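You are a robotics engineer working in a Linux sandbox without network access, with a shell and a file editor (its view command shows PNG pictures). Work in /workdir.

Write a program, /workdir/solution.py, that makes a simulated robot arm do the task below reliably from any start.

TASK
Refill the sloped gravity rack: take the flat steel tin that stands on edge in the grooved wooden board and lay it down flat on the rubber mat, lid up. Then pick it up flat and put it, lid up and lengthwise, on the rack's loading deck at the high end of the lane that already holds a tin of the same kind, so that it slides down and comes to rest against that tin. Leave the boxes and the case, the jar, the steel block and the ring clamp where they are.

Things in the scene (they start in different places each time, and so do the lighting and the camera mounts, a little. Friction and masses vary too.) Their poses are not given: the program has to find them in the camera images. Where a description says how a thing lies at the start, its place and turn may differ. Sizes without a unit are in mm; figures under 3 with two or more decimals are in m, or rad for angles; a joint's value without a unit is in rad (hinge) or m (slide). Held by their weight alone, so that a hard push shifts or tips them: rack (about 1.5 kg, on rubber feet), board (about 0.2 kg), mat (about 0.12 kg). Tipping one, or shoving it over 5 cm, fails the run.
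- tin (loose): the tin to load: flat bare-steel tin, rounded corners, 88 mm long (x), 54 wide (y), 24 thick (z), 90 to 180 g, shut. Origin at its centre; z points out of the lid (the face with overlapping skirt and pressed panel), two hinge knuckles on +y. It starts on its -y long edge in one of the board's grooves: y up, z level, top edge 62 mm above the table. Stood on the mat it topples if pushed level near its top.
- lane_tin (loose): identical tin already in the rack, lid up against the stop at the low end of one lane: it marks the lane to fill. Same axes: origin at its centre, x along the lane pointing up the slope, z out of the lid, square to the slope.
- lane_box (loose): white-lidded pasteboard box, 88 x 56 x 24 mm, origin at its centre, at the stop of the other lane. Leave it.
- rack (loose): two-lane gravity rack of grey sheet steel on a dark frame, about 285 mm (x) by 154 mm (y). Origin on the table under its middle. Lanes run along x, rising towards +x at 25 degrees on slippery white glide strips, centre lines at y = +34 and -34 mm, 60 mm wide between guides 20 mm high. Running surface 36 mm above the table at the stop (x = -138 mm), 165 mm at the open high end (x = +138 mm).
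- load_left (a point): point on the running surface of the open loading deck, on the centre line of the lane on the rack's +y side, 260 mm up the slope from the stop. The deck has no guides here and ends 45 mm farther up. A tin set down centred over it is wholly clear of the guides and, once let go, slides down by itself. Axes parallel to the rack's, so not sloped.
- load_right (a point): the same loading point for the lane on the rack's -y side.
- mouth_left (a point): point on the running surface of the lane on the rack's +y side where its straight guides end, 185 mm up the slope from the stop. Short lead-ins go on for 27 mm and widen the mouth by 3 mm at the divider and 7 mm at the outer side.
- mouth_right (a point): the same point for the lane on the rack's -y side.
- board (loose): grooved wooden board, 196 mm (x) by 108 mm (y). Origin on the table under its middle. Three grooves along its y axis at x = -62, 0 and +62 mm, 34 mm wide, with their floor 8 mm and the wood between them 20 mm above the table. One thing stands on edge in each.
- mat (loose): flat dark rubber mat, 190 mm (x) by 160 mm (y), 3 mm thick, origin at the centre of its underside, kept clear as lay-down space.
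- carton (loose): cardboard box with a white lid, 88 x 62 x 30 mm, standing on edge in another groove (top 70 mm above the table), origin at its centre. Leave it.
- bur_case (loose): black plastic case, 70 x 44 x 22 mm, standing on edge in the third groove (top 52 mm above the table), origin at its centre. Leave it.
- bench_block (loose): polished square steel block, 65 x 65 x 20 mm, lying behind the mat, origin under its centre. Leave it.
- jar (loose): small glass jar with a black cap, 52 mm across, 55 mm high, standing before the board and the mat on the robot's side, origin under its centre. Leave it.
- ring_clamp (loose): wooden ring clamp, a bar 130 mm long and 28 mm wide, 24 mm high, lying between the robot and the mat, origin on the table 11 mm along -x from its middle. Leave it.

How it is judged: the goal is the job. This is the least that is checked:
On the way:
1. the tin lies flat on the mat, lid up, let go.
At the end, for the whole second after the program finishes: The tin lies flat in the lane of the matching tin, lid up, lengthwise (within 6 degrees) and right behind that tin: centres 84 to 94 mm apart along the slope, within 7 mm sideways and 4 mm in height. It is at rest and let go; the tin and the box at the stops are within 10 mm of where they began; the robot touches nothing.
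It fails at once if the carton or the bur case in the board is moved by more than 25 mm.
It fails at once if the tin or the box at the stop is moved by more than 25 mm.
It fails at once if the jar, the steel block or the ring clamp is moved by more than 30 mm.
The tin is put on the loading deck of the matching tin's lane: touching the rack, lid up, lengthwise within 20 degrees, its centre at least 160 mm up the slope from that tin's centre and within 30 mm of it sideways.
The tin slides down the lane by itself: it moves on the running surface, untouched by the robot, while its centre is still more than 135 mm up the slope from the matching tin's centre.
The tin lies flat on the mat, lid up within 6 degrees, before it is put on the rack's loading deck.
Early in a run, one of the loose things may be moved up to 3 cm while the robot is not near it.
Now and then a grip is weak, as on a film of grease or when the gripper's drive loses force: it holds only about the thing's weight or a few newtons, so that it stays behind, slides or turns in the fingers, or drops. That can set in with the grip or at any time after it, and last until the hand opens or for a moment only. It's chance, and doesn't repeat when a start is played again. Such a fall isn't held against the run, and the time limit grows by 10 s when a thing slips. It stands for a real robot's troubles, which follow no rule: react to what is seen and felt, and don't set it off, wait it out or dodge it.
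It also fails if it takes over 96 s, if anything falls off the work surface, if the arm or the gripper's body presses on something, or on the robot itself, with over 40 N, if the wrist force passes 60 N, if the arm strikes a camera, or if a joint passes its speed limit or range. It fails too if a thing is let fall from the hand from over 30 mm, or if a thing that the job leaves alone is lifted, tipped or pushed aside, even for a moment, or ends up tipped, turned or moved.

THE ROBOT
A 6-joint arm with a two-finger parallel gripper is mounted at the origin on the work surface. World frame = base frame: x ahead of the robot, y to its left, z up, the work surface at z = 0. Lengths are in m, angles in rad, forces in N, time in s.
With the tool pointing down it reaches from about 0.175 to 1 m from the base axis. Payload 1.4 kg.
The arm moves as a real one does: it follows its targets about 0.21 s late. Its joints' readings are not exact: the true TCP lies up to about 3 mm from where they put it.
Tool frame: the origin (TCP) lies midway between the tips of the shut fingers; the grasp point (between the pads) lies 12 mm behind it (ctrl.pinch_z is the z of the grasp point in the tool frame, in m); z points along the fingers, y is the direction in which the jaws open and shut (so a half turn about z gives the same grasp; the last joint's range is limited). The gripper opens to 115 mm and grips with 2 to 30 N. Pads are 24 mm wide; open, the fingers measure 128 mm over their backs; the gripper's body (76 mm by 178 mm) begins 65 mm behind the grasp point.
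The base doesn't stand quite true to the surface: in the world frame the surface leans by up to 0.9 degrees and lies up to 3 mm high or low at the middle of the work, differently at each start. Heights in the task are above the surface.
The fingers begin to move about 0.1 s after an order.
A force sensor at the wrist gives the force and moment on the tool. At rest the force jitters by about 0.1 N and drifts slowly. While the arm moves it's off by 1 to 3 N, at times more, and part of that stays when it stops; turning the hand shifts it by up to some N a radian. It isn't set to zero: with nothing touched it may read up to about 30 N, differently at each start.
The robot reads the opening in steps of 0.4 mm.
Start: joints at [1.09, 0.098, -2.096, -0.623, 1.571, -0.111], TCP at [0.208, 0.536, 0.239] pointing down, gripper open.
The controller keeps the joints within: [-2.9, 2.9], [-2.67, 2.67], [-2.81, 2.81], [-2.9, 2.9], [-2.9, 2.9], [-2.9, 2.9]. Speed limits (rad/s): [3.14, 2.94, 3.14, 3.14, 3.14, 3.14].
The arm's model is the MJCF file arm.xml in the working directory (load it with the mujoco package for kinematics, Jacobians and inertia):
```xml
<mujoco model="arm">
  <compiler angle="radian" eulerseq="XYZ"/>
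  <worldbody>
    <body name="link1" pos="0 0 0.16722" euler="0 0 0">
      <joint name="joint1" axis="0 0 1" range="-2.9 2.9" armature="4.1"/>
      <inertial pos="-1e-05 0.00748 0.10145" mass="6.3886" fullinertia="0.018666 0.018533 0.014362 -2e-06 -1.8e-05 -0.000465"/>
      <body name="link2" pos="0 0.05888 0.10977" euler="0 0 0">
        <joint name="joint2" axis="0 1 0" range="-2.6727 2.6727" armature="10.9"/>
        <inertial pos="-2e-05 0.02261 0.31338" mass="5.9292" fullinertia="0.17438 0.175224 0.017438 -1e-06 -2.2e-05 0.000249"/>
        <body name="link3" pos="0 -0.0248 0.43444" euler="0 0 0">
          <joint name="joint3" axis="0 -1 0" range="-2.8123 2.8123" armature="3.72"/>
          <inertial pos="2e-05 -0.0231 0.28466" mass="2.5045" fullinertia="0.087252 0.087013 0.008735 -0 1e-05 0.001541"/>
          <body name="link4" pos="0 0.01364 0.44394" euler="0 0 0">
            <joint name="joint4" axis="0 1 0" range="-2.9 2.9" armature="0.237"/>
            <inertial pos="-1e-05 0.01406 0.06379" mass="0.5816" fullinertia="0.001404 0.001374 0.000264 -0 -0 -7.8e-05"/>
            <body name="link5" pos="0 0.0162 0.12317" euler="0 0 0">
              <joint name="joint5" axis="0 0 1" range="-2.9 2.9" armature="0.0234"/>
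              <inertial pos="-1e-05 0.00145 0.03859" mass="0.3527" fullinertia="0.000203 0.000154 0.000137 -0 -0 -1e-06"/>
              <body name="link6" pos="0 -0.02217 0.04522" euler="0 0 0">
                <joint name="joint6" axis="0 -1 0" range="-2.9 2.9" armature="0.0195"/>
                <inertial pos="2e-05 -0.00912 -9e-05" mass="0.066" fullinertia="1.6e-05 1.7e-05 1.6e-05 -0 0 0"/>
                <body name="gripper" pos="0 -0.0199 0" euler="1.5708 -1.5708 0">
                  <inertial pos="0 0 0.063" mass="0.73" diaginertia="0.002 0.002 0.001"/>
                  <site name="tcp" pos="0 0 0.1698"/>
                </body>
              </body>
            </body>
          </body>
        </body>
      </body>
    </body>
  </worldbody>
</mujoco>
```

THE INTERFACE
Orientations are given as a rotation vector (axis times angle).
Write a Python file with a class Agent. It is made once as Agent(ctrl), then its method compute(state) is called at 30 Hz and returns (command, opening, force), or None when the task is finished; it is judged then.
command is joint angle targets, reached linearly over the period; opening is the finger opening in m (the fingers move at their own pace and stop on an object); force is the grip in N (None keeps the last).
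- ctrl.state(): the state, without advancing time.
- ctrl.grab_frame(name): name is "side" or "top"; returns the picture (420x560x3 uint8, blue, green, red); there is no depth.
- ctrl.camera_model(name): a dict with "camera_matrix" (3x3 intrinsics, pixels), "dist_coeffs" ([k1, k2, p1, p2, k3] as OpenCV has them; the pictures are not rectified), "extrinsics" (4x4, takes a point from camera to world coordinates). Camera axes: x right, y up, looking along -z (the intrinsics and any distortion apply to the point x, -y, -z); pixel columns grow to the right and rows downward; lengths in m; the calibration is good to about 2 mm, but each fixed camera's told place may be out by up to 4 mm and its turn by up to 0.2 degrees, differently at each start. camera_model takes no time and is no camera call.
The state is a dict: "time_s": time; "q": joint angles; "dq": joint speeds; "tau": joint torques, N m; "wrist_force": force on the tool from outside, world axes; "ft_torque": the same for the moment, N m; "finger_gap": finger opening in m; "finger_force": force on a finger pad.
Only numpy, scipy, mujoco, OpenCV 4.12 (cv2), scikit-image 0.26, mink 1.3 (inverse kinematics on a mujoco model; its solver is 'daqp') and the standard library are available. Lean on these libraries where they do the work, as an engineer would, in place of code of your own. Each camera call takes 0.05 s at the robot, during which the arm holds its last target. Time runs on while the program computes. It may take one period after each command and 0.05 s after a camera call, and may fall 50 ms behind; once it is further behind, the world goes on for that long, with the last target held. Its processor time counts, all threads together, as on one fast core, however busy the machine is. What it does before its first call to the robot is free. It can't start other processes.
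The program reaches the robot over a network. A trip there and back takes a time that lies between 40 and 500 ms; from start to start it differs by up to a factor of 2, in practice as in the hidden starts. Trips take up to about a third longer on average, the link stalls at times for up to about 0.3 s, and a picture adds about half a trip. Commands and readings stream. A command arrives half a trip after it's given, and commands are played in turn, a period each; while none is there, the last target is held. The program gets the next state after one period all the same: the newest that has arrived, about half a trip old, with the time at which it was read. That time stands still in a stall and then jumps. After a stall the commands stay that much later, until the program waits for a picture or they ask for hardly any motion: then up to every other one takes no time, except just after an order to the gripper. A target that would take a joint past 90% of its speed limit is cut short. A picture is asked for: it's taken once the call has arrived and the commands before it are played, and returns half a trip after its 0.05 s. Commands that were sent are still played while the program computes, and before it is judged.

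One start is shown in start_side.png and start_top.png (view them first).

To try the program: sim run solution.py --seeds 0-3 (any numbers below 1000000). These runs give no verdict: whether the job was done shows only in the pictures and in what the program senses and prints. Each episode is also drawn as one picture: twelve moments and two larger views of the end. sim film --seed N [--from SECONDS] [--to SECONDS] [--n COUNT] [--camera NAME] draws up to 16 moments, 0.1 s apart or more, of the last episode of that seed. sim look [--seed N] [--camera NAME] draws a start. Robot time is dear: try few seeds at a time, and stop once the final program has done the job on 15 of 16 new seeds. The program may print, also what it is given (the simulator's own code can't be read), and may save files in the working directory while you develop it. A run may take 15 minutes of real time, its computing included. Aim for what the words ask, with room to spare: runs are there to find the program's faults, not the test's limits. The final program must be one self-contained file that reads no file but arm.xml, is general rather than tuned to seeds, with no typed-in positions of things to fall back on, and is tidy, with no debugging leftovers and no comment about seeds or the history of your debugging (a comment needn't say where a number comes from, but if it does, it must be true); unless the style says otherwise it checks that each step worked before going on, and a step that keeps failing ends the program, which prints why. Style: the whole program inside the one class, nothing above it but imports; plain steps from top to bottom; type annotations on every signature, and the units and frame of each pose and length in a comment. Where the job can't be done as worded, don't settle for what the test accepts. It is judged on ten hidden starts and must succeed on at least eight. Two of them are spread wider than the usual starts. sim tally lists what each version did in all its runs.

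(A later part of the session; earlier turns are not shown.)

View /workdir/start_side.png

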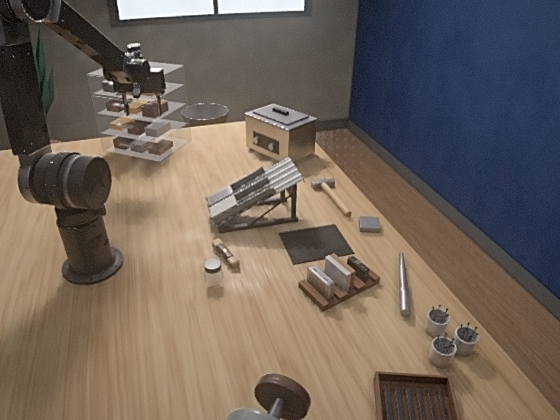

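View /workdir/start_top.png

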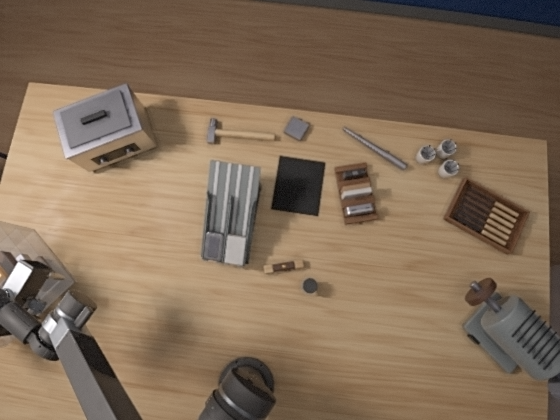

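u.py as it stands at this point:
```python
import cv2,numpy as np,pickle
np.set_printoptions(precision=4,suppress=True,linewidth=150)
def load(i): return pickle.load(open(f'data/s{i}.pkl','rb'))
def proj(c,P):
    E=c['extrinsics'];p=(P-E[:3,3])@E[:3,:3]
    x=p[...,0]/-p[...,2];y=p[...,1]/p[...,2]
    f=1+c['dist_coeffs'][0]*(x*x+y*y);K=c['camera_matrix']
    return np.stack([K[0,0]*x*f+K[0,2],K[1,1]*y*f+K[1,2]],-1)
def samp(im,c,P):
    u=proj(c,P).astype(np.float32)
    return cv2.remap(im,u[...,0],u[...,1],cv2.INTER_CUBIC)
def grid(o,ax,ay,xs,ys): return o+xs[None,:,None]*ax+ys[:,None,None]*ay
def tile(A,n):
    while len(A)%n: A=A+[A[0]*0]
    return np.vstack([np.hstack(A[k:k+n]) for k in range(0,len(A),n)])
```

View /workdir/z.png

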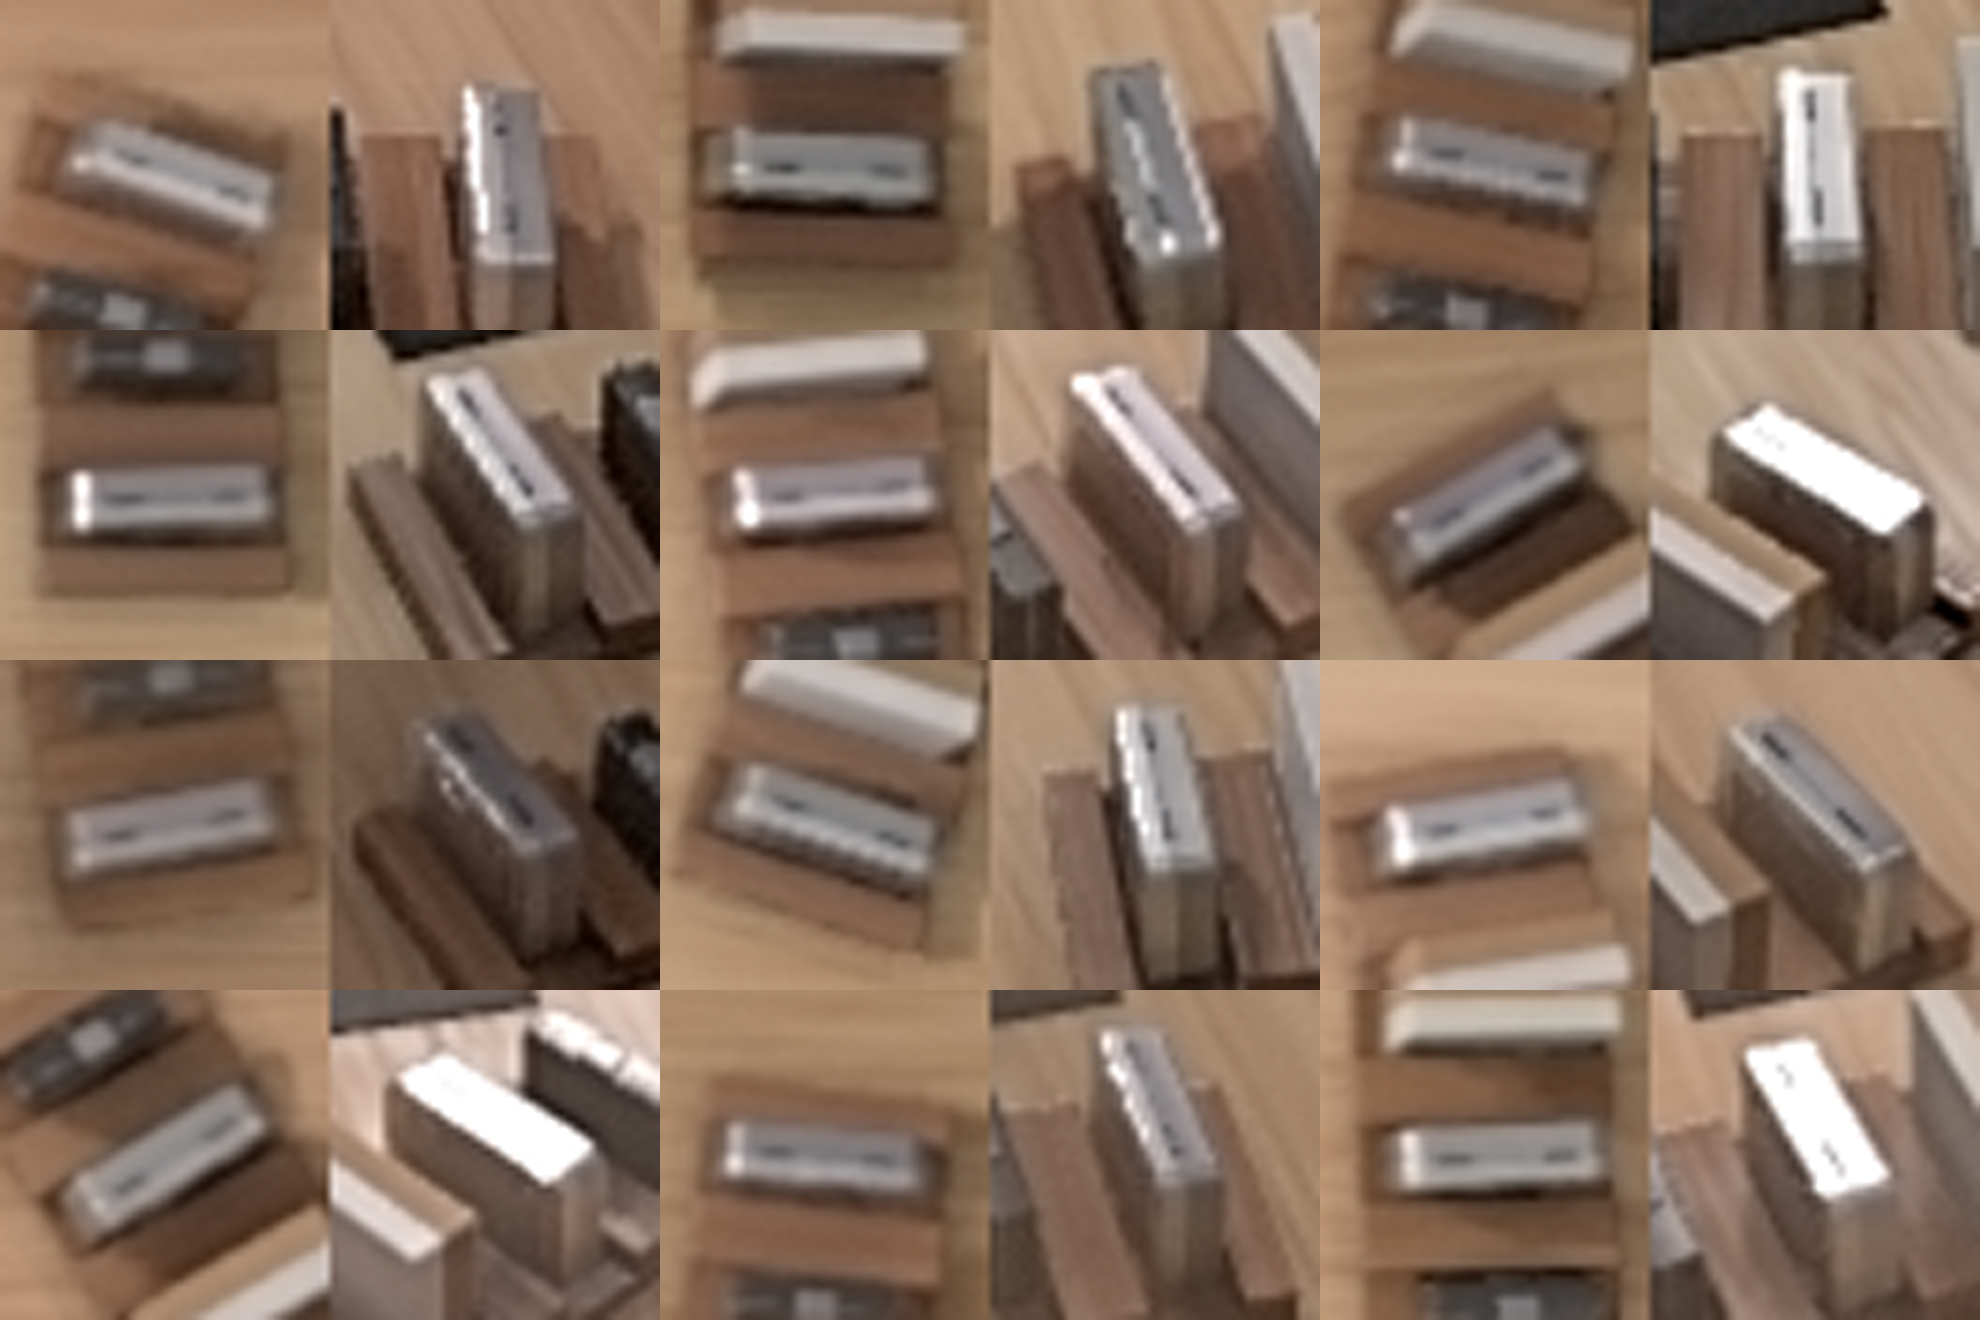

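```bash
cd /workdir; python - <<E
from u import *
A=[]
for i in range(12):
    d=load(i)
    df=[int((cv2.GaussianBlur(np.abs(d['top'][k].astype(np.float32)-d['top'][0]).max(2),(0,0),1)>20).sum()) for k in (1,2,3)]
    P=grid(np.zeros(3),np.array([0,-1.,0]),np.array([-1.,0,0]),np.arange(-.65,.6,.0025),np.arange(-.95,-.1,.0025))
    im=samp(d['top'][-1],d['cam']['top'],P).astype(np.float32)
    w=np.median(im.reshape(-1,3),0)
    print(i,df,w,[x.mean().round(1) for x in d['top']],d['cam']['top']['extrinsics'][:3,3],d['cam']['side']['extrinsics'][:3,3])
    k=w[0]/w[2]
    f=(im[...,0]-k*im[...,2])/(1-k)
    g=f/(im[...,2]+5)
    if i in(0,1,5,6,7,9): A+= [im,cv2.cvtColor(np.clip(f+50,0,255),8),cv2.cvtColor(np.clip(g*150+70,0,255),8)]
cv2.imwrite('z.png',tile(A,3))
E
```

View /workdir/z.png

```text
0 [0, 0, 0] [116. 144. 178.] [np.float64(125.0), np.float64(125.0), np.float64(125.0), np.float64(125.0)] [ 0.312  -0.0804  1.2382] [ 0.2056 -1.0733  0.7934]
1 [0, 0, 0] [112. 143. 173.] [np.float64(111.3), np.float64(111.3), np.float64(111.3), np.float64(111.3)] [ 0.3114 -0.0595  1.2618] [ 0.2147 -1.0511  0.8192]
2 [0, 0, 0] [113. 143. 174.] [np.float64(115.9), np.float64(115.8), np.float64(115.8), np.float64(115.8)] [ 0.3019 -0.0563  1.2624] [ 0.1988 -1.0586  0.8243]
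3 [0, 0, 0] [114. 144. 172.] [np.float64(123.1), np.float64(123.1), np.float64(123.1), np.float64(123.1)] [ 0.3008 -0.0647  1.2567] [ 0.1731 -1.0481  0.7867]
4 [0, 0, 0] [113. 142. 172.] [np.float64(122.6), np.float64(122.5), np.float64(122.5), np.float64(122.5)] [ 0.309  -0.0692  1.266 ] [ 0.2273 -1.0772  0.8371]
5 [0, 0, 0] [110. 137. 163.] [np.float64(113.8), np.float64(113.8), np.float64(113.8), np.float64(113.8)] [ 0.3068 -0.0647  1.2482] [ 0.1882 -1.0646  0.8036]
6 [0, 0, 0] [112. 137. 166.] [np.float64(126.0), np.float64(126.0), np.float64(126.0), np.float64(126.0)] [ 0.3476 -0.0784  1.2544] [ 0.2151 -1.0686  0.8144]
7 [0, 0, 0] [112. 142. 173.] [np.float64(120.9), np.float64(120.9), np.float64(120.9), np.float64(120.9)] [ 0.2866 -0.0835  1.2405] [ 0.1824 -1.0813  0.8041]
8 [0, 0, 0] [126. 154. 186.] [np.float64(124.5), np.float64(124.5), np.float64(124.5), np.float64(124.5)] [ 0.3326 -0.0489  1.2544] [ 0.2238 -1.0622  0.8399]
9 [0, 0, 0] [113. 141. 177.] [np.float64(120.8), np.float64(120.8), np.float64(120.8), np.float64(120.8)] [ 0.3174 -0.0546  1.2635] [ 0.2272 -1.0463  0.8302]
10 [0, 0, 0] [106. 135. 165.] [np.float64(116.1), np.float64(116.1), np.float64(116.1), np.float64(116.1)] [ 0.3452 -0.0735  1.2706] [ 0.2289 -1.0528  0.8346]
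11 [0, 0, 0] [117. 150. 184.] [np.float64(120.4), np.float64(120.4), np.float64(120.4), np.float64(120.4)] [ 0.2962 -0.0615  1.2638] [ 0.2065 -1.0644  0.8397]
[ WARN:0@0.903] global loadsave.cpp:1063 imwrite_ Unsupported depth image for selected encoder is fallbacked to CV_8U.
```

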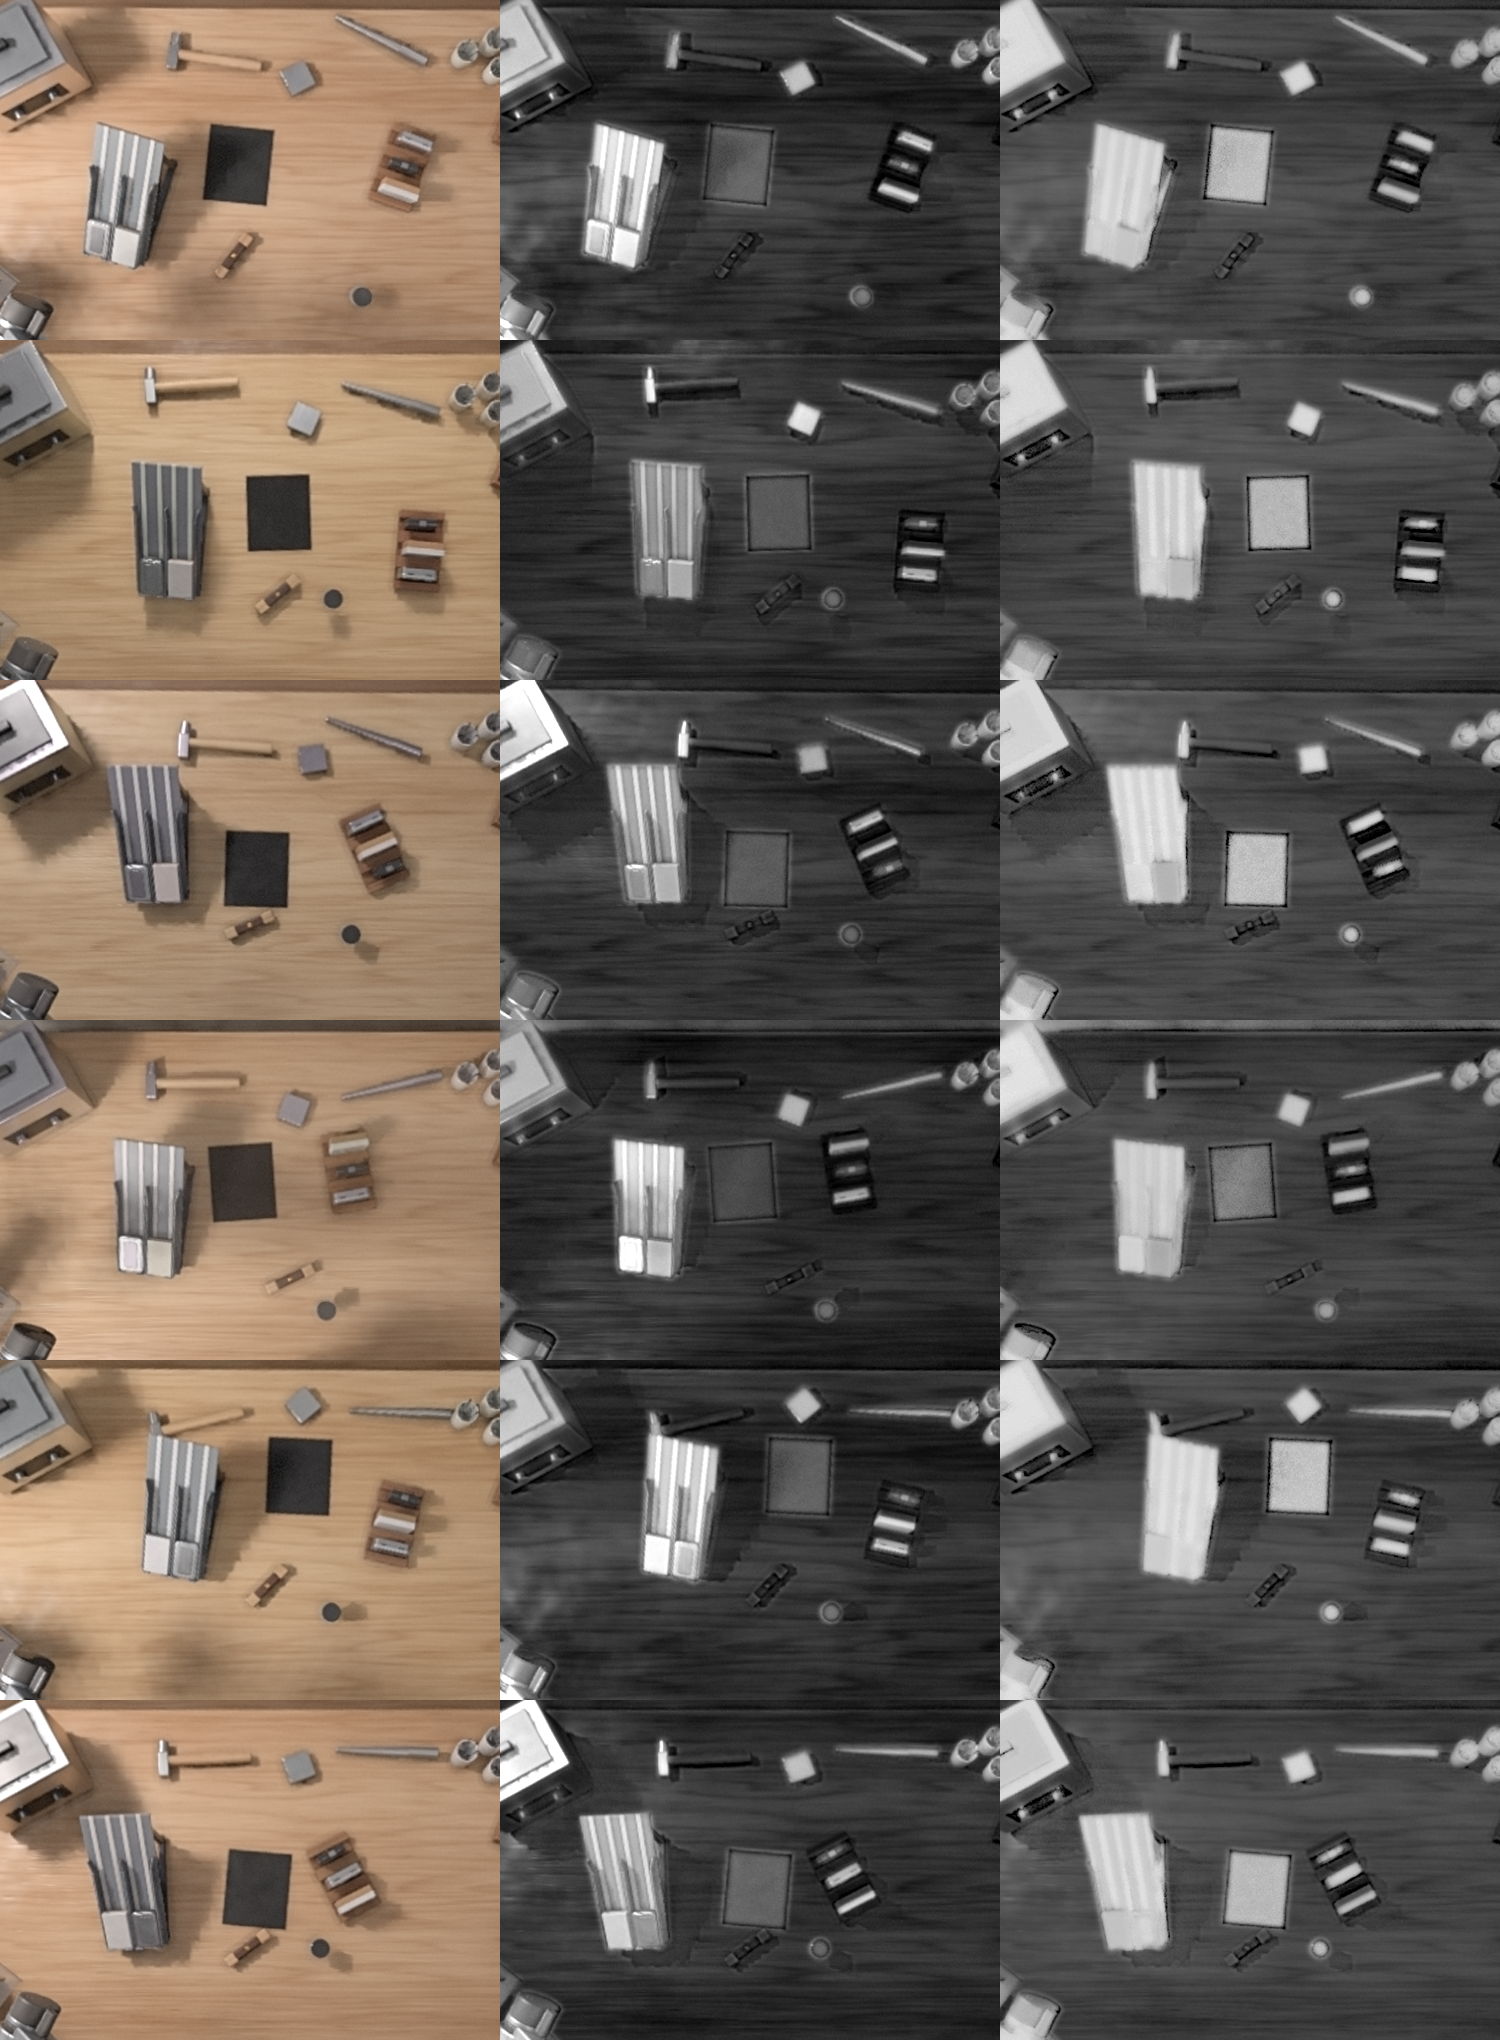

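```bash
cd /workdir; cat > p.py <<'E'
from u import *
from scipy.optimize import minimize
from scipy.spatial.transform import Rotation as Ro
import time
def Rz(a): return np.array([[np.cos(a),-np.sin(a),0],[np.sin(a),np.cos(a),0],[0,0,1]])
X=np.array([1.,0,0]);Y=np.array([0,1.,0]);Z=np.array([0,0,1.])
def G(xs,ys,z): 
    a,b=np.meshgrid(xs,ys,indexing='ij');return np.stack([a,b,a*0+z],-1)
def S(im,c,P):
    return samp(im,c,P[None])[0] if P.ndim==2 else samp(im,c,P)
def feats(im,c):
    im=im.astype(np.float32)
    w=np.median(S(im,c,G(np.arange(.2,.8,.01),np.arange(-.5,.4,.01),0)).reshape(-1,3),0)
    k=w[0]/w[2]
    g=(im[...,0]-k*im[...,2])/(1-k)/(im[...,2]+5)
    L=cv2.cvtColor(im,6)/(w@[.114,.587,.299])
    return g.astype(np.float32),L.astype(np.float32)
def search(m,c,z,size,rim,step=.005):
    P=G(np.arange(.15,.95,step),np.arange(-.65,.6,step),z);o=S(m,c,P)
    n=int((np.hypot(*size)/2+rim*1.5)/step);k=G(np.arange(-n,n+1)*step,np.arange(-n,n+1)*step,0)
    best=(-9,)
    for a in np.radians(np.arange(-90,90,5)):
        d=(np.abs((k@Rz(a))[...,:2])-np.array(size)/2).max(-1)
        i=np.clip(.5-d/step,0,1);r=np.clip(.5-(d-rim)/step,0,1)-i
        s=cv2.filter2D(o,-1,(i/i.sum()-r/r.sum()).astype(np.float32))
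        j=np.unravel_index(s.argmax(),s.shape)
        if s[j]>best[0]: best=(s[j],np.r_[P[j][:2],a])
    return best
def W(p,P): return P@Rz(p[2]).T+[p[0],p[1],0]
def opt(f,p,st):
    r=minimize(f,p,method='Nelder-Mead',options=dict(initial_simplex=np.vstack([p,p+np.diag(st)]),xatol=1e-4,fatol=1e-4));return r.x,-r.fun
def rect(sx,sy,z,n=14,fr=.85):
    t=np.linspace(-fr,fr,n);P=[];N=[]
    for s in(-1,1):
        P+=[np.c_[t*sx/2,t*0+s*sy/2,t*0+z],np.c_[t*0+s*sx/2,t*sy/2,t*0+z]];N+=[np.tile(s*Y,(n,1)),np.tile(s*X,(n,1))]
    return np.vstack(P),np.vstack(N)
def efit(m,c,p,P,N,ws=(.006,.003)):
    for w in ws:
        p,s=opt(lambda p:-np.mean(S(m,c,W(p,P-w*N))-S(m,c,W(p,P+w*N))+S(m,c,W(p,P-w/2*N))-S(m,c,W(p,P+w/2*N)))/2,p,[w/2,w/2,.03])
    return p,s
sl=np.radians(25);RS=Ro.from_rotvec([0,-sl,0]).as_matrix()
def slope(P): return P@RS.T+[-.138,0,.036]
if __name__=='__main__':
  A=[];B=[]
  for i in range(12):
    d=load(i);ct,cs=d['cam']['top'],d['cam']['side'];t0=time.time()
    g,L=feats(d['top'][-1],ct);gs,Ls=feats(d['side'][-1],cs)
    s,mat=search(((L<.5)&(g>.3)).astype(np.float32),ct,.003,(.19,.16),.015)
    mat,_=efit(-np.clip(L,0,.8),ct,mat,*rect(.19,.16,.003));m2,_=efit(-np.clip(Ls,0,.9),cs,mat,*rect(.19,.16,.002),ws=(.012,.004))
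    s2,rack=search(((L>.35)&(g>.5)).astype(np.float32),ct,.11,(.3,.15),.025)
    s3,bo=search(((L<.75)&(g<-.25)).astype(np.float32)+.6*(g>.4).astype(np.float32),ct,.02,(.196,.108),.015)
    P=G(np.r_[np.arange(.11,.19,.01),np.arange(.22,.3,.008)],np.arange(-.06,.0601,.002),0).reshape(-1,3)
    P=P[(P[:,0]>.215)|(abs(abs(P[:,1])-.034)<.024)]
    T=np.exp(-((abs(abs(P[:,1])-.034)-.015)/.005)**2);P=slope(P)
    f=lambda p:-np.corrcoef(S(L,ct,W(p,P)),T)[0,1]
    c=[rack+np.r_[(Rz(rack[2])@Y*dy)[:2],da] for dy in np.arange(-.02,.021,.004) for da in np.arange(-.25,.25,.03)]
    r2,s4=opt(f,min(c,key=f),[.003,.003,.02])
    print(i,'mat',round(s,2),mat,(m2-mat)*1e3,'rack',round(s2,2),rack,r2,round(s4,2),'board',round(s3,2),bo,round(time.time()-t0,2))
    A.append(S(d['top'][-1],ct,W(r2,slope(G(np.arange(.34,-.04,-.0006),np.arange(.1,-.1,-.0006),0)))))
  cv2.imwrite('z.png',tile(A,6))
E
python p.py
```

View /workdir/z.png

```text
0 mat 0.84 [ 0.5385  0.0553 -0.1019] [-4.3664 -0.1697 -2.7561] rack 0.86 [ 0.445   0.31   -0.0873] [ 0.4328  0.3127 -0.2699] 0.42 board 0.36 [ 0.53   -0.35   -0.3491] 0.52
1 mat 0.8 [ 0.5184 -0.0457  0.0259] [  4.1028 -10.6578  -4.9254] rack 0.85 [0.46  0.205 0.   ] [ 0.4626  0.2091 -0.0824] 0.67 board 0.44 [ 0.42   -0.39   -0.0873] 0.51
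2 mat 0.81 [ 0.4394 -0.1781 -0.0732] [2.0153 0.162  3.9908] rack 0.85 [ 0.465   0.295  -0.0873] [ 0.4659  0.3017 -0.2493] 0.39 board 0.47 [ 0.46   -0.375  -0.3491] 0.45
3 mat 0.81 [ 0.6026 -0.0689  0.0021] [-2.1339 -6.1282  0.8179] rack 0.87 [0.495  0.195  0.0873] [ 0.4855  0.1993 -0.0244] 0.49 board 0.37 [ 0.15    0.595  -1.4835] 0.44
4 mat 0.79 [ 0.6659 -0.0866 -0.0086] [-1.7043 -4.5433 -1.1425] rack 0.88 [ 0.54    0.18   -0.1745] [ 0.544   0.1831 -0.2564] 0.44 board 0.38 [ 0.15    0.595  -1.5708] 0.4
5 mat 0.81 [ 0.4779  0.0099 -0.0243] [-1.3674  2.0811 -1.0304] rack 0.78 [0.545  0.245  0.0873] [0.5467 0.2496 0.0086] 0.58 board 0.43 [ 0.525  -0.28    0.4363] 0.4
6 mat 0.55 [0.5455 0.0449 0.0694] [  4.9935   6.7339 -10.3791] rack 0.88 [0.47  0.245 0.   ] [ 0.4786  0.2509 -0.1197] 0.33 board 0.45 [ 0.565  -0.22    0.1745] 0.4
7 mat 0.82 [ 0.6594 -0.0952 -0.0441] [-2.5429  1.7744 -5.6217] rack 0.85 [ 0.55    0.18   -0.0873] [ 0.5511  0.1825 -0.1816] 0.43 board 0.4 [ 0.15    0.59   -1.5708] 0.43
8 mat 0.8 [ 0.5854 -0.023  -0.0369] [-1.3331 -4.2756 -5.1895] rack 0.86 [ 0.44    0.235  -0.0873] [ 0.4386  0.2409 -0.221 ] 0.46 board 0.36 [0.545 0.24  1.309] 0.4
9 mat 0.83 [ 0.4772  0.008  -0.0832] [-10.1001   0.1214  -3.3416] rack 0.83 [0.485  0.3    0.1745] [0.4824 0.3047 0.0591] 0.55 board 0.41 [ 0.15    0.595  -1.3963] 0.49
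10 mat 0.68 [ 0.4768 -0.0665 -0.0313] [ -4.9894   5.0114 -12.68  ] rack 0.89 [ 0.49    0.175  -0.1745] [ 0.4931  0.1802 -0.219 ] 0.49 board 0.45 [ 0.945  -0.64   -1.4835] 0.43
11 mat 0.81 [ 0.4805 -0.0824  0.0071] [ 4.7374 -0.9137  4.7897] rack 0.83 [ 0.385   0.33   -0.0873] [ 0.3679  0.3376 -0.2702] 0.53 board 0.37 [ 0.15    0.595  -1.4835] 0.51
```

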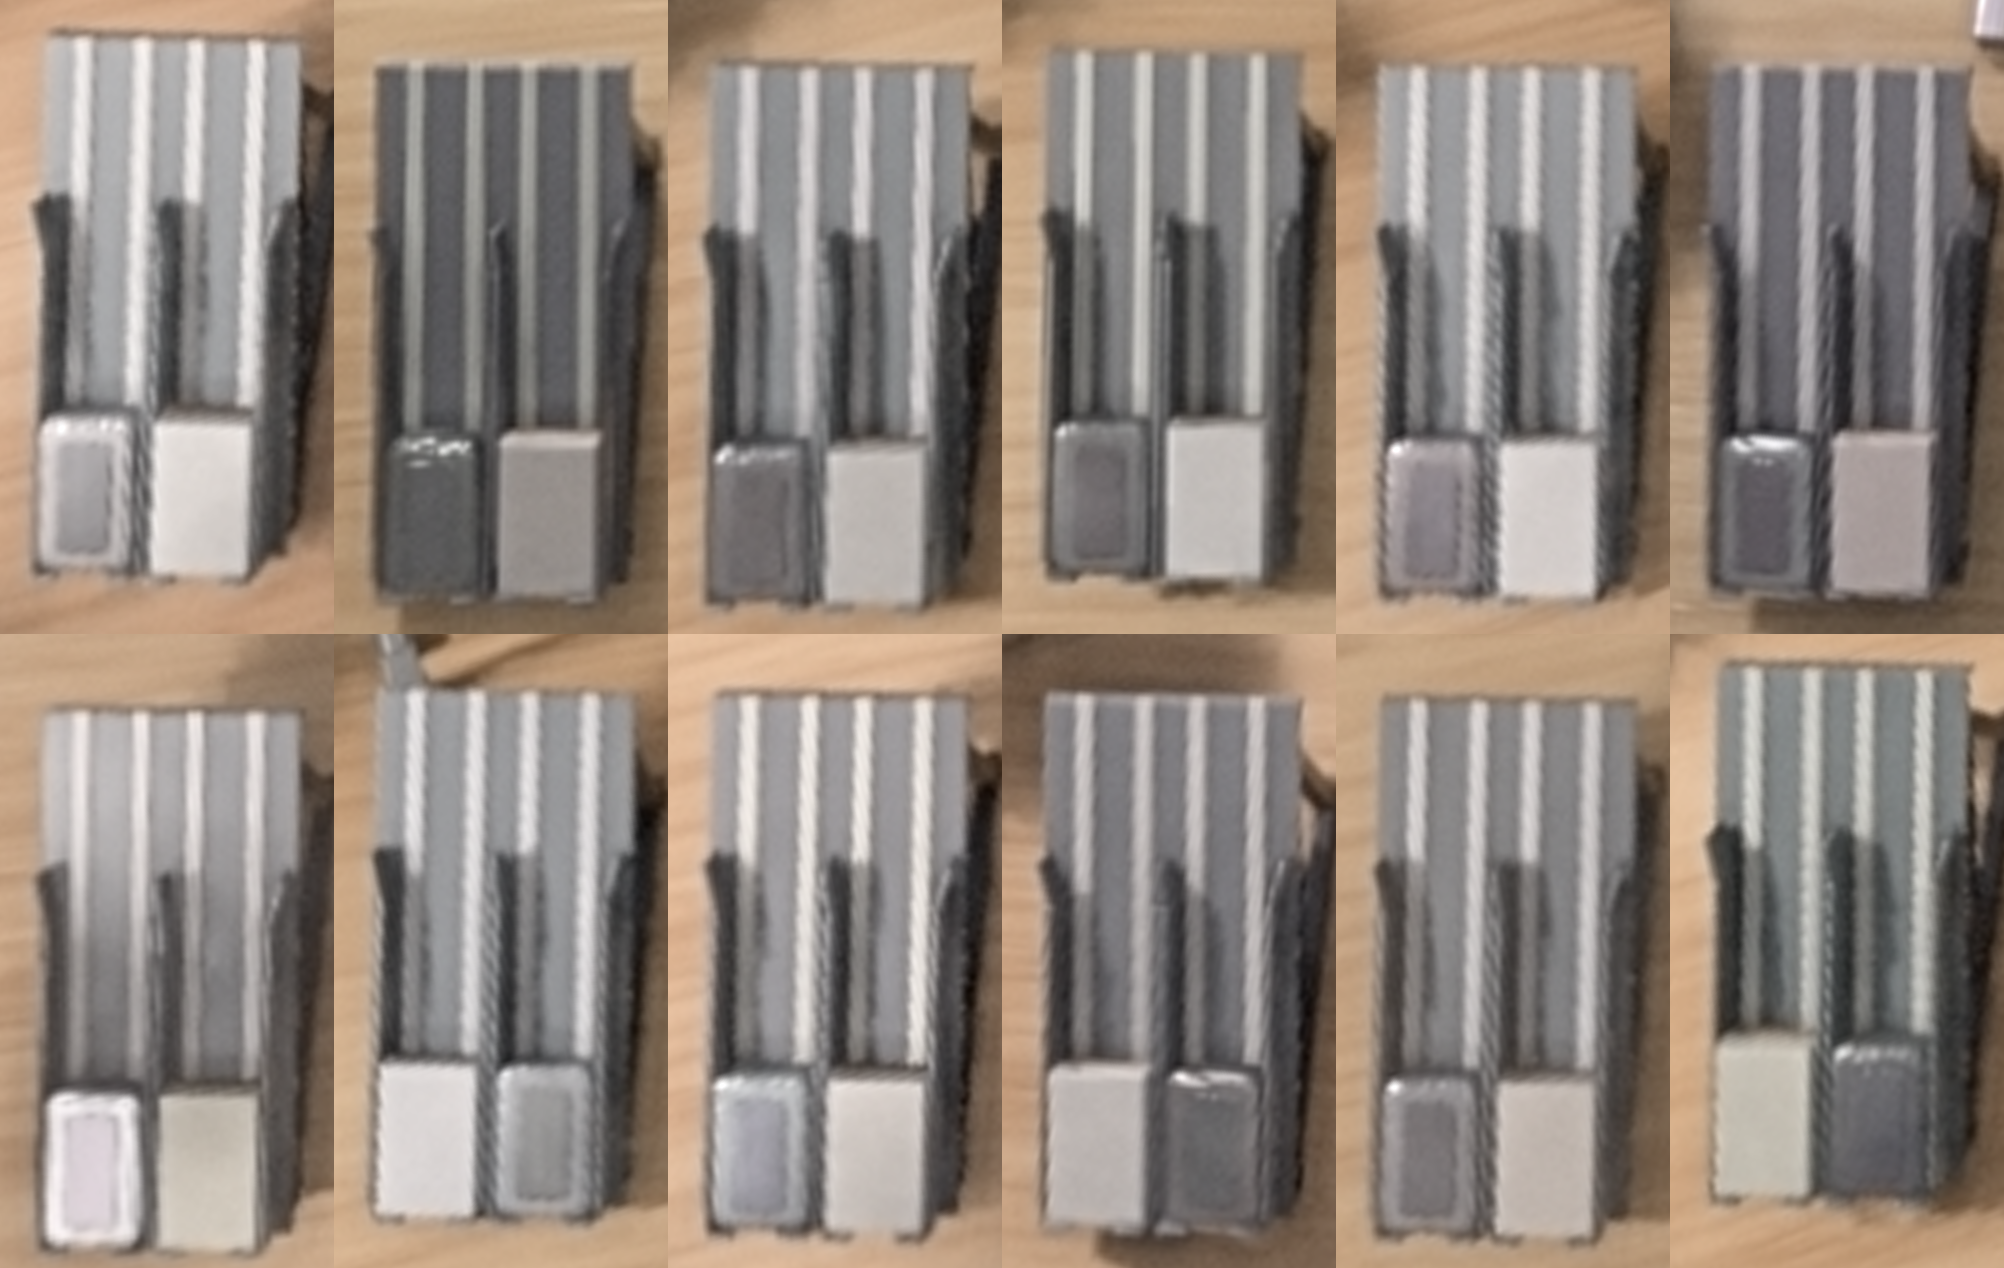

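```bash
cd /workdir; cat > p2.py <<'E'
from p import *
def search2(layers,c,z,step=.005):
    P=G(np.arange(.15,.95,step),np.arange(-.65,.6,step),z);os=[S(m,c,P) for m,_ in layers]
    n=30;k=G(np.arange(-n,n+1)*step,np.arange(-n,n+1)*step,0)
    best=(-9,);M=None
    for a in np.radians(np.arange(-90,90,6)):
        s=0;loc=(k@Rz(a))[...,:2]
        for o,(_,rs) in zip(os,layers):
            ker=0
            for x,sx,sy,w in rs:
                i=np.clip(.5-(np.abs(loc-[x,0])-[sx/2,sy/2]).max(-1)/step,0,1);ker=ker+w*i/i.sum()
            s=s+cv2.filter2D(o,-1,ker.astype(np.float32))
        M=s if M is None else np.maximum(M,s)
        j=np.unravel_index(s.argmax(),s.shape)
        if s[j]>best[0]: best=(s[j],np.r_[P[j][:2],a])
    return best+(M[np.linalg.norm(P[...,:2]-best[1][:2],axis=-1)>.04].max(),)
A=[]
for i in range(12):
    d=load(i);ct,cs=d['cam']['top'],d['cam']['side']
    g,L=feats(d['top'][-1],ct);gs,Ls=feats(d['side'][-1],cs)
    red=((L<.85)&(g<-.15)).astype(np.float32);gr=(g>.4).astype(np.float32)
    s,bo,s2=search2([(red,[(x,.022,.1,.5) for x in(-.088,-.031,.031,.088)]),(gr,[(x,.03,.08,.3) for x in(-.062,0,.062)]),(red+gr,[(0,.27,.17,-2)])],ct,.03)
    b2,e=efit(np.clip(-g,0,.6)-np.clip(L,.5,1)*.5,ct,bo,*rect(.196,.108,.014))
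    print(i,round(s,2),round(s2,2),bo,b2,round(e,2))
    row=[]
    for x in(-.062,0,.062):
        p=np.r_[W(b2,X*x)[:2],b2[2]]
        f=np.clip(g,0,1)*np.clip(L,0,1)
        p,e=efit(f,ct,p,*rect(.086,.024,.062,fr=.75))
        I=W(p,G(np.linspace(-.034,.034,18),np.linspace(-.007,.007,6),.062)@Rz(np.pi/2).T)
        p=np.r_[W(b2,X*x)[:2],b2[2]+np.pi/2]
        p,e=efit(f,ct,p,*rect(.086,.024,.062,fr=.75))
        I=W(p,G(np.linspace(-.034,.034,18),np.linspace(-.007,.007,6),.062))
        print('    ',((np.r_[p[:2]-b2[:2],0]@Rz(b2[2]))[:2]*1e3).round(1),round(np.degrees(p[2]-b2[2])-90,1),'e %.2f g %.2f L %.2f'%(e,S(g,ct,I).mean(),S(L,ct,I).mean()))
        row.append(S(d['top'][-1],ct,W(p,G(np.arange(-.06,.06,.0004),np.arange(-.03,.03,.0004),.062))))
    A.append(np.hstack(row))
cv2.imwrite('z.png',tile(A,4))
E
python p2.py
```

View /workdir/z.png

```text
0 1.25 0.95 [ 0.53   -0.35   -0.3142] [ 0.5361 -0.3528 -0.3426] 0.16
     [-78.9  -0.8] 0.0 e 0.31 g 0.72 L 1.23
     [-16.1  -3.4] 3.2 e 0.09 g 0.42 L 0.48
     [52.  -2.3] -0.7 e 0.36 g 0.83 L 1.04
1 1.43 0.98 [ 0.425  -0.39   -0.1047] [ 0.4213 -0.3919 -0.0798] 0.21
     [-58.4  10.8] -1.3 e 0.38 g 0.88 L 0.84
     [-0.5 -4.4] -0.4 e 0.19 g 0.51 L 1.07
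     [67.5  5.5] 6.0 e 0.08 g 0.36 L 0.50
2 1.35 0.93 [ 0.46   -0.375  -0.3142] [ 0.4586 -0.3754 -0.3163] 0.2
     [-58.9   2.4] 9.1 e 0.08 g 0.29 L 0.45
     [0.2 7.2] 1.3 e 0.37 g 0.83 L 0.87
     [51.  10.1] -2.1 e 0.25 g 0.70 L 1.00
3 1.13 0.76 [ 0.57 -0.27  0.  ] [ 0.5726 -0.2692  0.0133] 0.1
     [-70.8   5.4] 2.5 e 0.43 g 0.85 L 0.92
     [-6.1  0.9] 3.1 e 0.09 g 0.35 L 0.50
     [43.7  5.9] 0.9 e 0.26 g 0.72 L 1.13
4 1.14 0.89 [ 0.525  -0.33    0.2094] [ 0.5252 -0.3316  0.1751] 0.07
     [-64.1   3.1] 1.7 e 0.10 g 0.33 L 0.47
     [-6.7 10.5] -0.4 e 0.44 g 0.84 L 1.03
     [50.   8.2] -1.9 e 0.24 g 0.71 L 1.22
5 1.45 0.98 [ 0.53   -0.28    0.4189] [ 0.5255 -0.2824  0.411 ] 0.19
     [-55.5  -8.5] 1.7 e 0.09 g 0.53 L 0.47
     [-2.1 -2.5] -0.8 e 0.23 g 0.51 L 1.20
     [65.1  6.5] 1.0 e 0.40 g 0.88 L 0.92
6 1.33 1.01 [ 0.57   -0.22    0.2094] [ 0.5689 -0.2171  0.1625] 0.15
     [-63.9   7.7] 2.0 e 0.36 g 0.75 L 0.91
     [ 3.1 11.6] -6.3 e 0.04 g 0.11 L 0.55
     [51.7 -2.1] -0.6 e 0.22 g 0.52 L 1.09
7 0.82 0.58 [ 0.54   -0.335  -0.2094] [ 0.5448 -0.3333 -0.2363] 0.1
     [-71.6   3.2] 1.3 e 0.39 g 0.88 L 0.94
     [-19.2  10. ] -2.7 e 0.30 g 0.79 L 1.17
     [42. 10.] 4.7 e 0.08 g 0.46 L 0.48
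8 1.39 0.95 [ 0.54   -0.32    0.2094] [ 0.5404 -0.3228  0.188 ] 0.13
     [-57.8   7.9] 5.1 e 0.11 g 0.36 L 0.49
     [-2.9 -3.8] -2.9 e 0.20 g 0.52 L 1.08
     [61.5  0.8] 0.0 e 0.43 g 0.92 L 1.01
9 1.22 0.88 [ 0.505  -0.205   0.5236] [ 0.5048 -0.2093  0.5203] 0.09
     [-65.2   8.5] -3.0 e 0.26 g 0.61 L 1.22
     [3.5 9.1] -1.1 e 0.42 g 0.84 L 0.96
     [68.   2.5] 2.0 e 0.08 g 0.31 L 0.52
10 1.13 0.78 [ 0.48   -0.265  -0.1047] [ 0.4761 -0.2688 -0.116 ] 0.11
     [-65.2   2.9] 0.7 e 0.20 g 0.48 L 1.10
     [4.2 2.1] 7.6 e 0.07 g 0.23 L 0.54
     [60.3  9.8] 2.8 e 0.39 g 0.86 L 0.93
11 1.38 0.99 [ 0.405  -0.285   0.1047] [ 0.4063 -0.2869  0.0711] 0.14
     [-62.7   8.5] -2.7 e 0.09 g 0.40 L 0.45
     [-5.8  5.2] 1.6 e 0.44 g 0.85 L 0.96
     [53.1  4.4] -0.4 e 0.21 g 0.58 L 1.16
```

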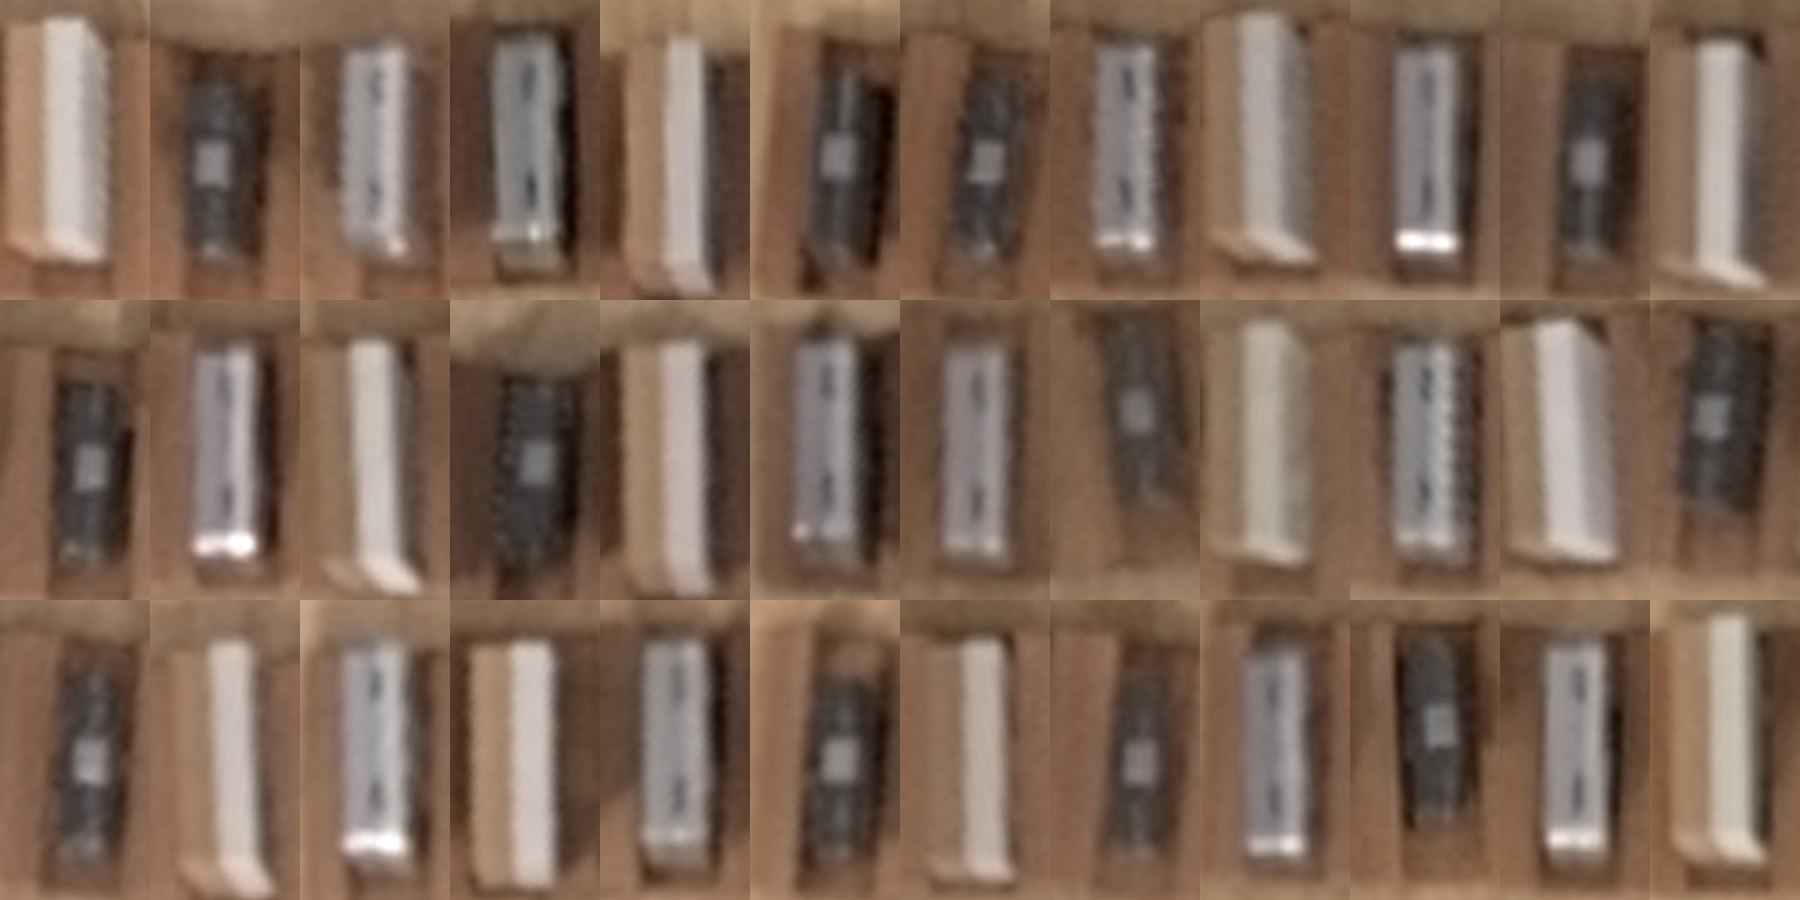

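```bash
cd /workdir; cat > k.py <<'E'
import mujoco,mink,numpy as np,time
from scipy.spatial.transform import Rotation as Ro
np.set_printoptions(precision=3,suppress=True)
m=mujoco.MjModel.from_xml_path('arm.xml');c=mink.Configuration(m)
c.update(np.array([1.09,0.098,-2.096,-0.623,1.571,-0.111]))
print(c.get_transform_frame_to_world('tcp','site').as_matrix())
t=mink.FrameTask('tcp','site',1,.3)
def ik(p,yaw,tilt):
    R=Ro.from_euler('ZY',[yaw,np.pi+tilt]).as_matrix()
    t.set_target(mink.SE3.from_rotation_and_translation(mink.SO3.from_matrix(R),np.array(p)+.0115*R[:,2]))
    t0=time.time()
    for i in range(100): c.integrate_inplace(mink.solve_ik(c,[t],1,'daqp',1e-6),.2)
    print(p,yaw,tilt,c.q,'j4',c.data.body('link4').xpos,'elbow',c.data.body('link3').xpos,round((time.time()-t0)*10,2),'ms')
for a in [([.4,.2,.3],0,0),([.22,-.25,.26],0,0),([.35,-.29,.048],0,-.52),([.45,-.23,.048],.52,-.52),([.48,-.33,.048],-.35,-.52),([.5,0,.02],0,1.05),([.68,-.1,.02],0,1.05),([.5,0,.02],1.57,0),([.5,0,.02],-1.5,0),([.5,.3,.17],-.2,-.436)]: ik(*a)
E
python k.py
```

```text
[[ 0.361  0.932 -0.     0.208]
 [ 0.932 -0.361 -0.     0.536]
 [-0.    -0.    -1.     0.238]
 [ 0.     0.     0.     1.   ]]
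[0.4, 0.2, 0.3] 0 0 [ 0.32  -0.294 -2.313 -0.448  1.571 -2.821] j4 [0.245 0.132 0.5  ] elbow [-0.13  -0.007  0.693] 0.22 ms
[0.22, -0.25, 0.26] 0 0 [-0.293 -0.71  -2.613 -0.225  1.181 -2.9  ] j4 [0.144 0.006 0.462] elbow [-0.261  0.114  0.607] 0.26 ms
[0.35, -0.29, 0.048] 0 -0.52 [-0.455  0.846 -2.587 -2.371  1.448 -2.9  ] j4 [ 0.198 -0.044  0.14 ] elbow [ 0.307 -0.112  0.565] 0.26 ms
[0.45, -0.23, 0.048] 0.52 -0.52 [-0.249  0.853 -2.483 -2.329  1.556 -2.9  ] j4 [ 0.246 -0.013  0.127] elbow [ 0.326 -0.048  0.563] 0.27 ms
[0.48, -0.33, 0.048] -0.35 -0.52 [-0.571  0.796 -2.287 -2.034  1.515 -2.9  ] j4 [ 0.309 -0.142  0.138] elbow [ 0.28  -0.139  0.581] 0.25 ms
[0.5, 0, 0.02] 0 1.05 [-0.056  0.752 -1.659  0.228  1.479 -2.9  ] j4 [0.595 0.015 0.263] elbow [0.298 0.017 0.594] 0.23 ms
[0.68, -0.1, 0.02] 0 1.05 [-0.163  1.126 -0.925  0.617  1.386 -2.9  ] j4 [ 0.783 -0.08   0.259] elbow [ 0.392 -0.03   0.464] 0.24 ms
[0.5, 0, 0.02] 1.57 0 [ 0.545  0.564 -2.252 -0.624  0.749 -2.9  ] j4 [0.295 0.235 0.224] elbow [0.181 0.149 0.644] 0.22 ms
[0.5, 0, 0.02] -1.5 0 [-0.128  0.533 -2.366 -1.328  1.571 -1.77 ] j4 [0.331 0.005 0.22 ] elbow [0.223 0.006 0.651] 0.16 ms
[0.5, 0.3, 0.17] -0.2 -0.436 [ 0.527  0.346 -2.294 -1.405  1.286 -2.463] j4 [0.288 0.223 0.296] elbow [0.11  0.104 0.686] 0.15 ms
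```

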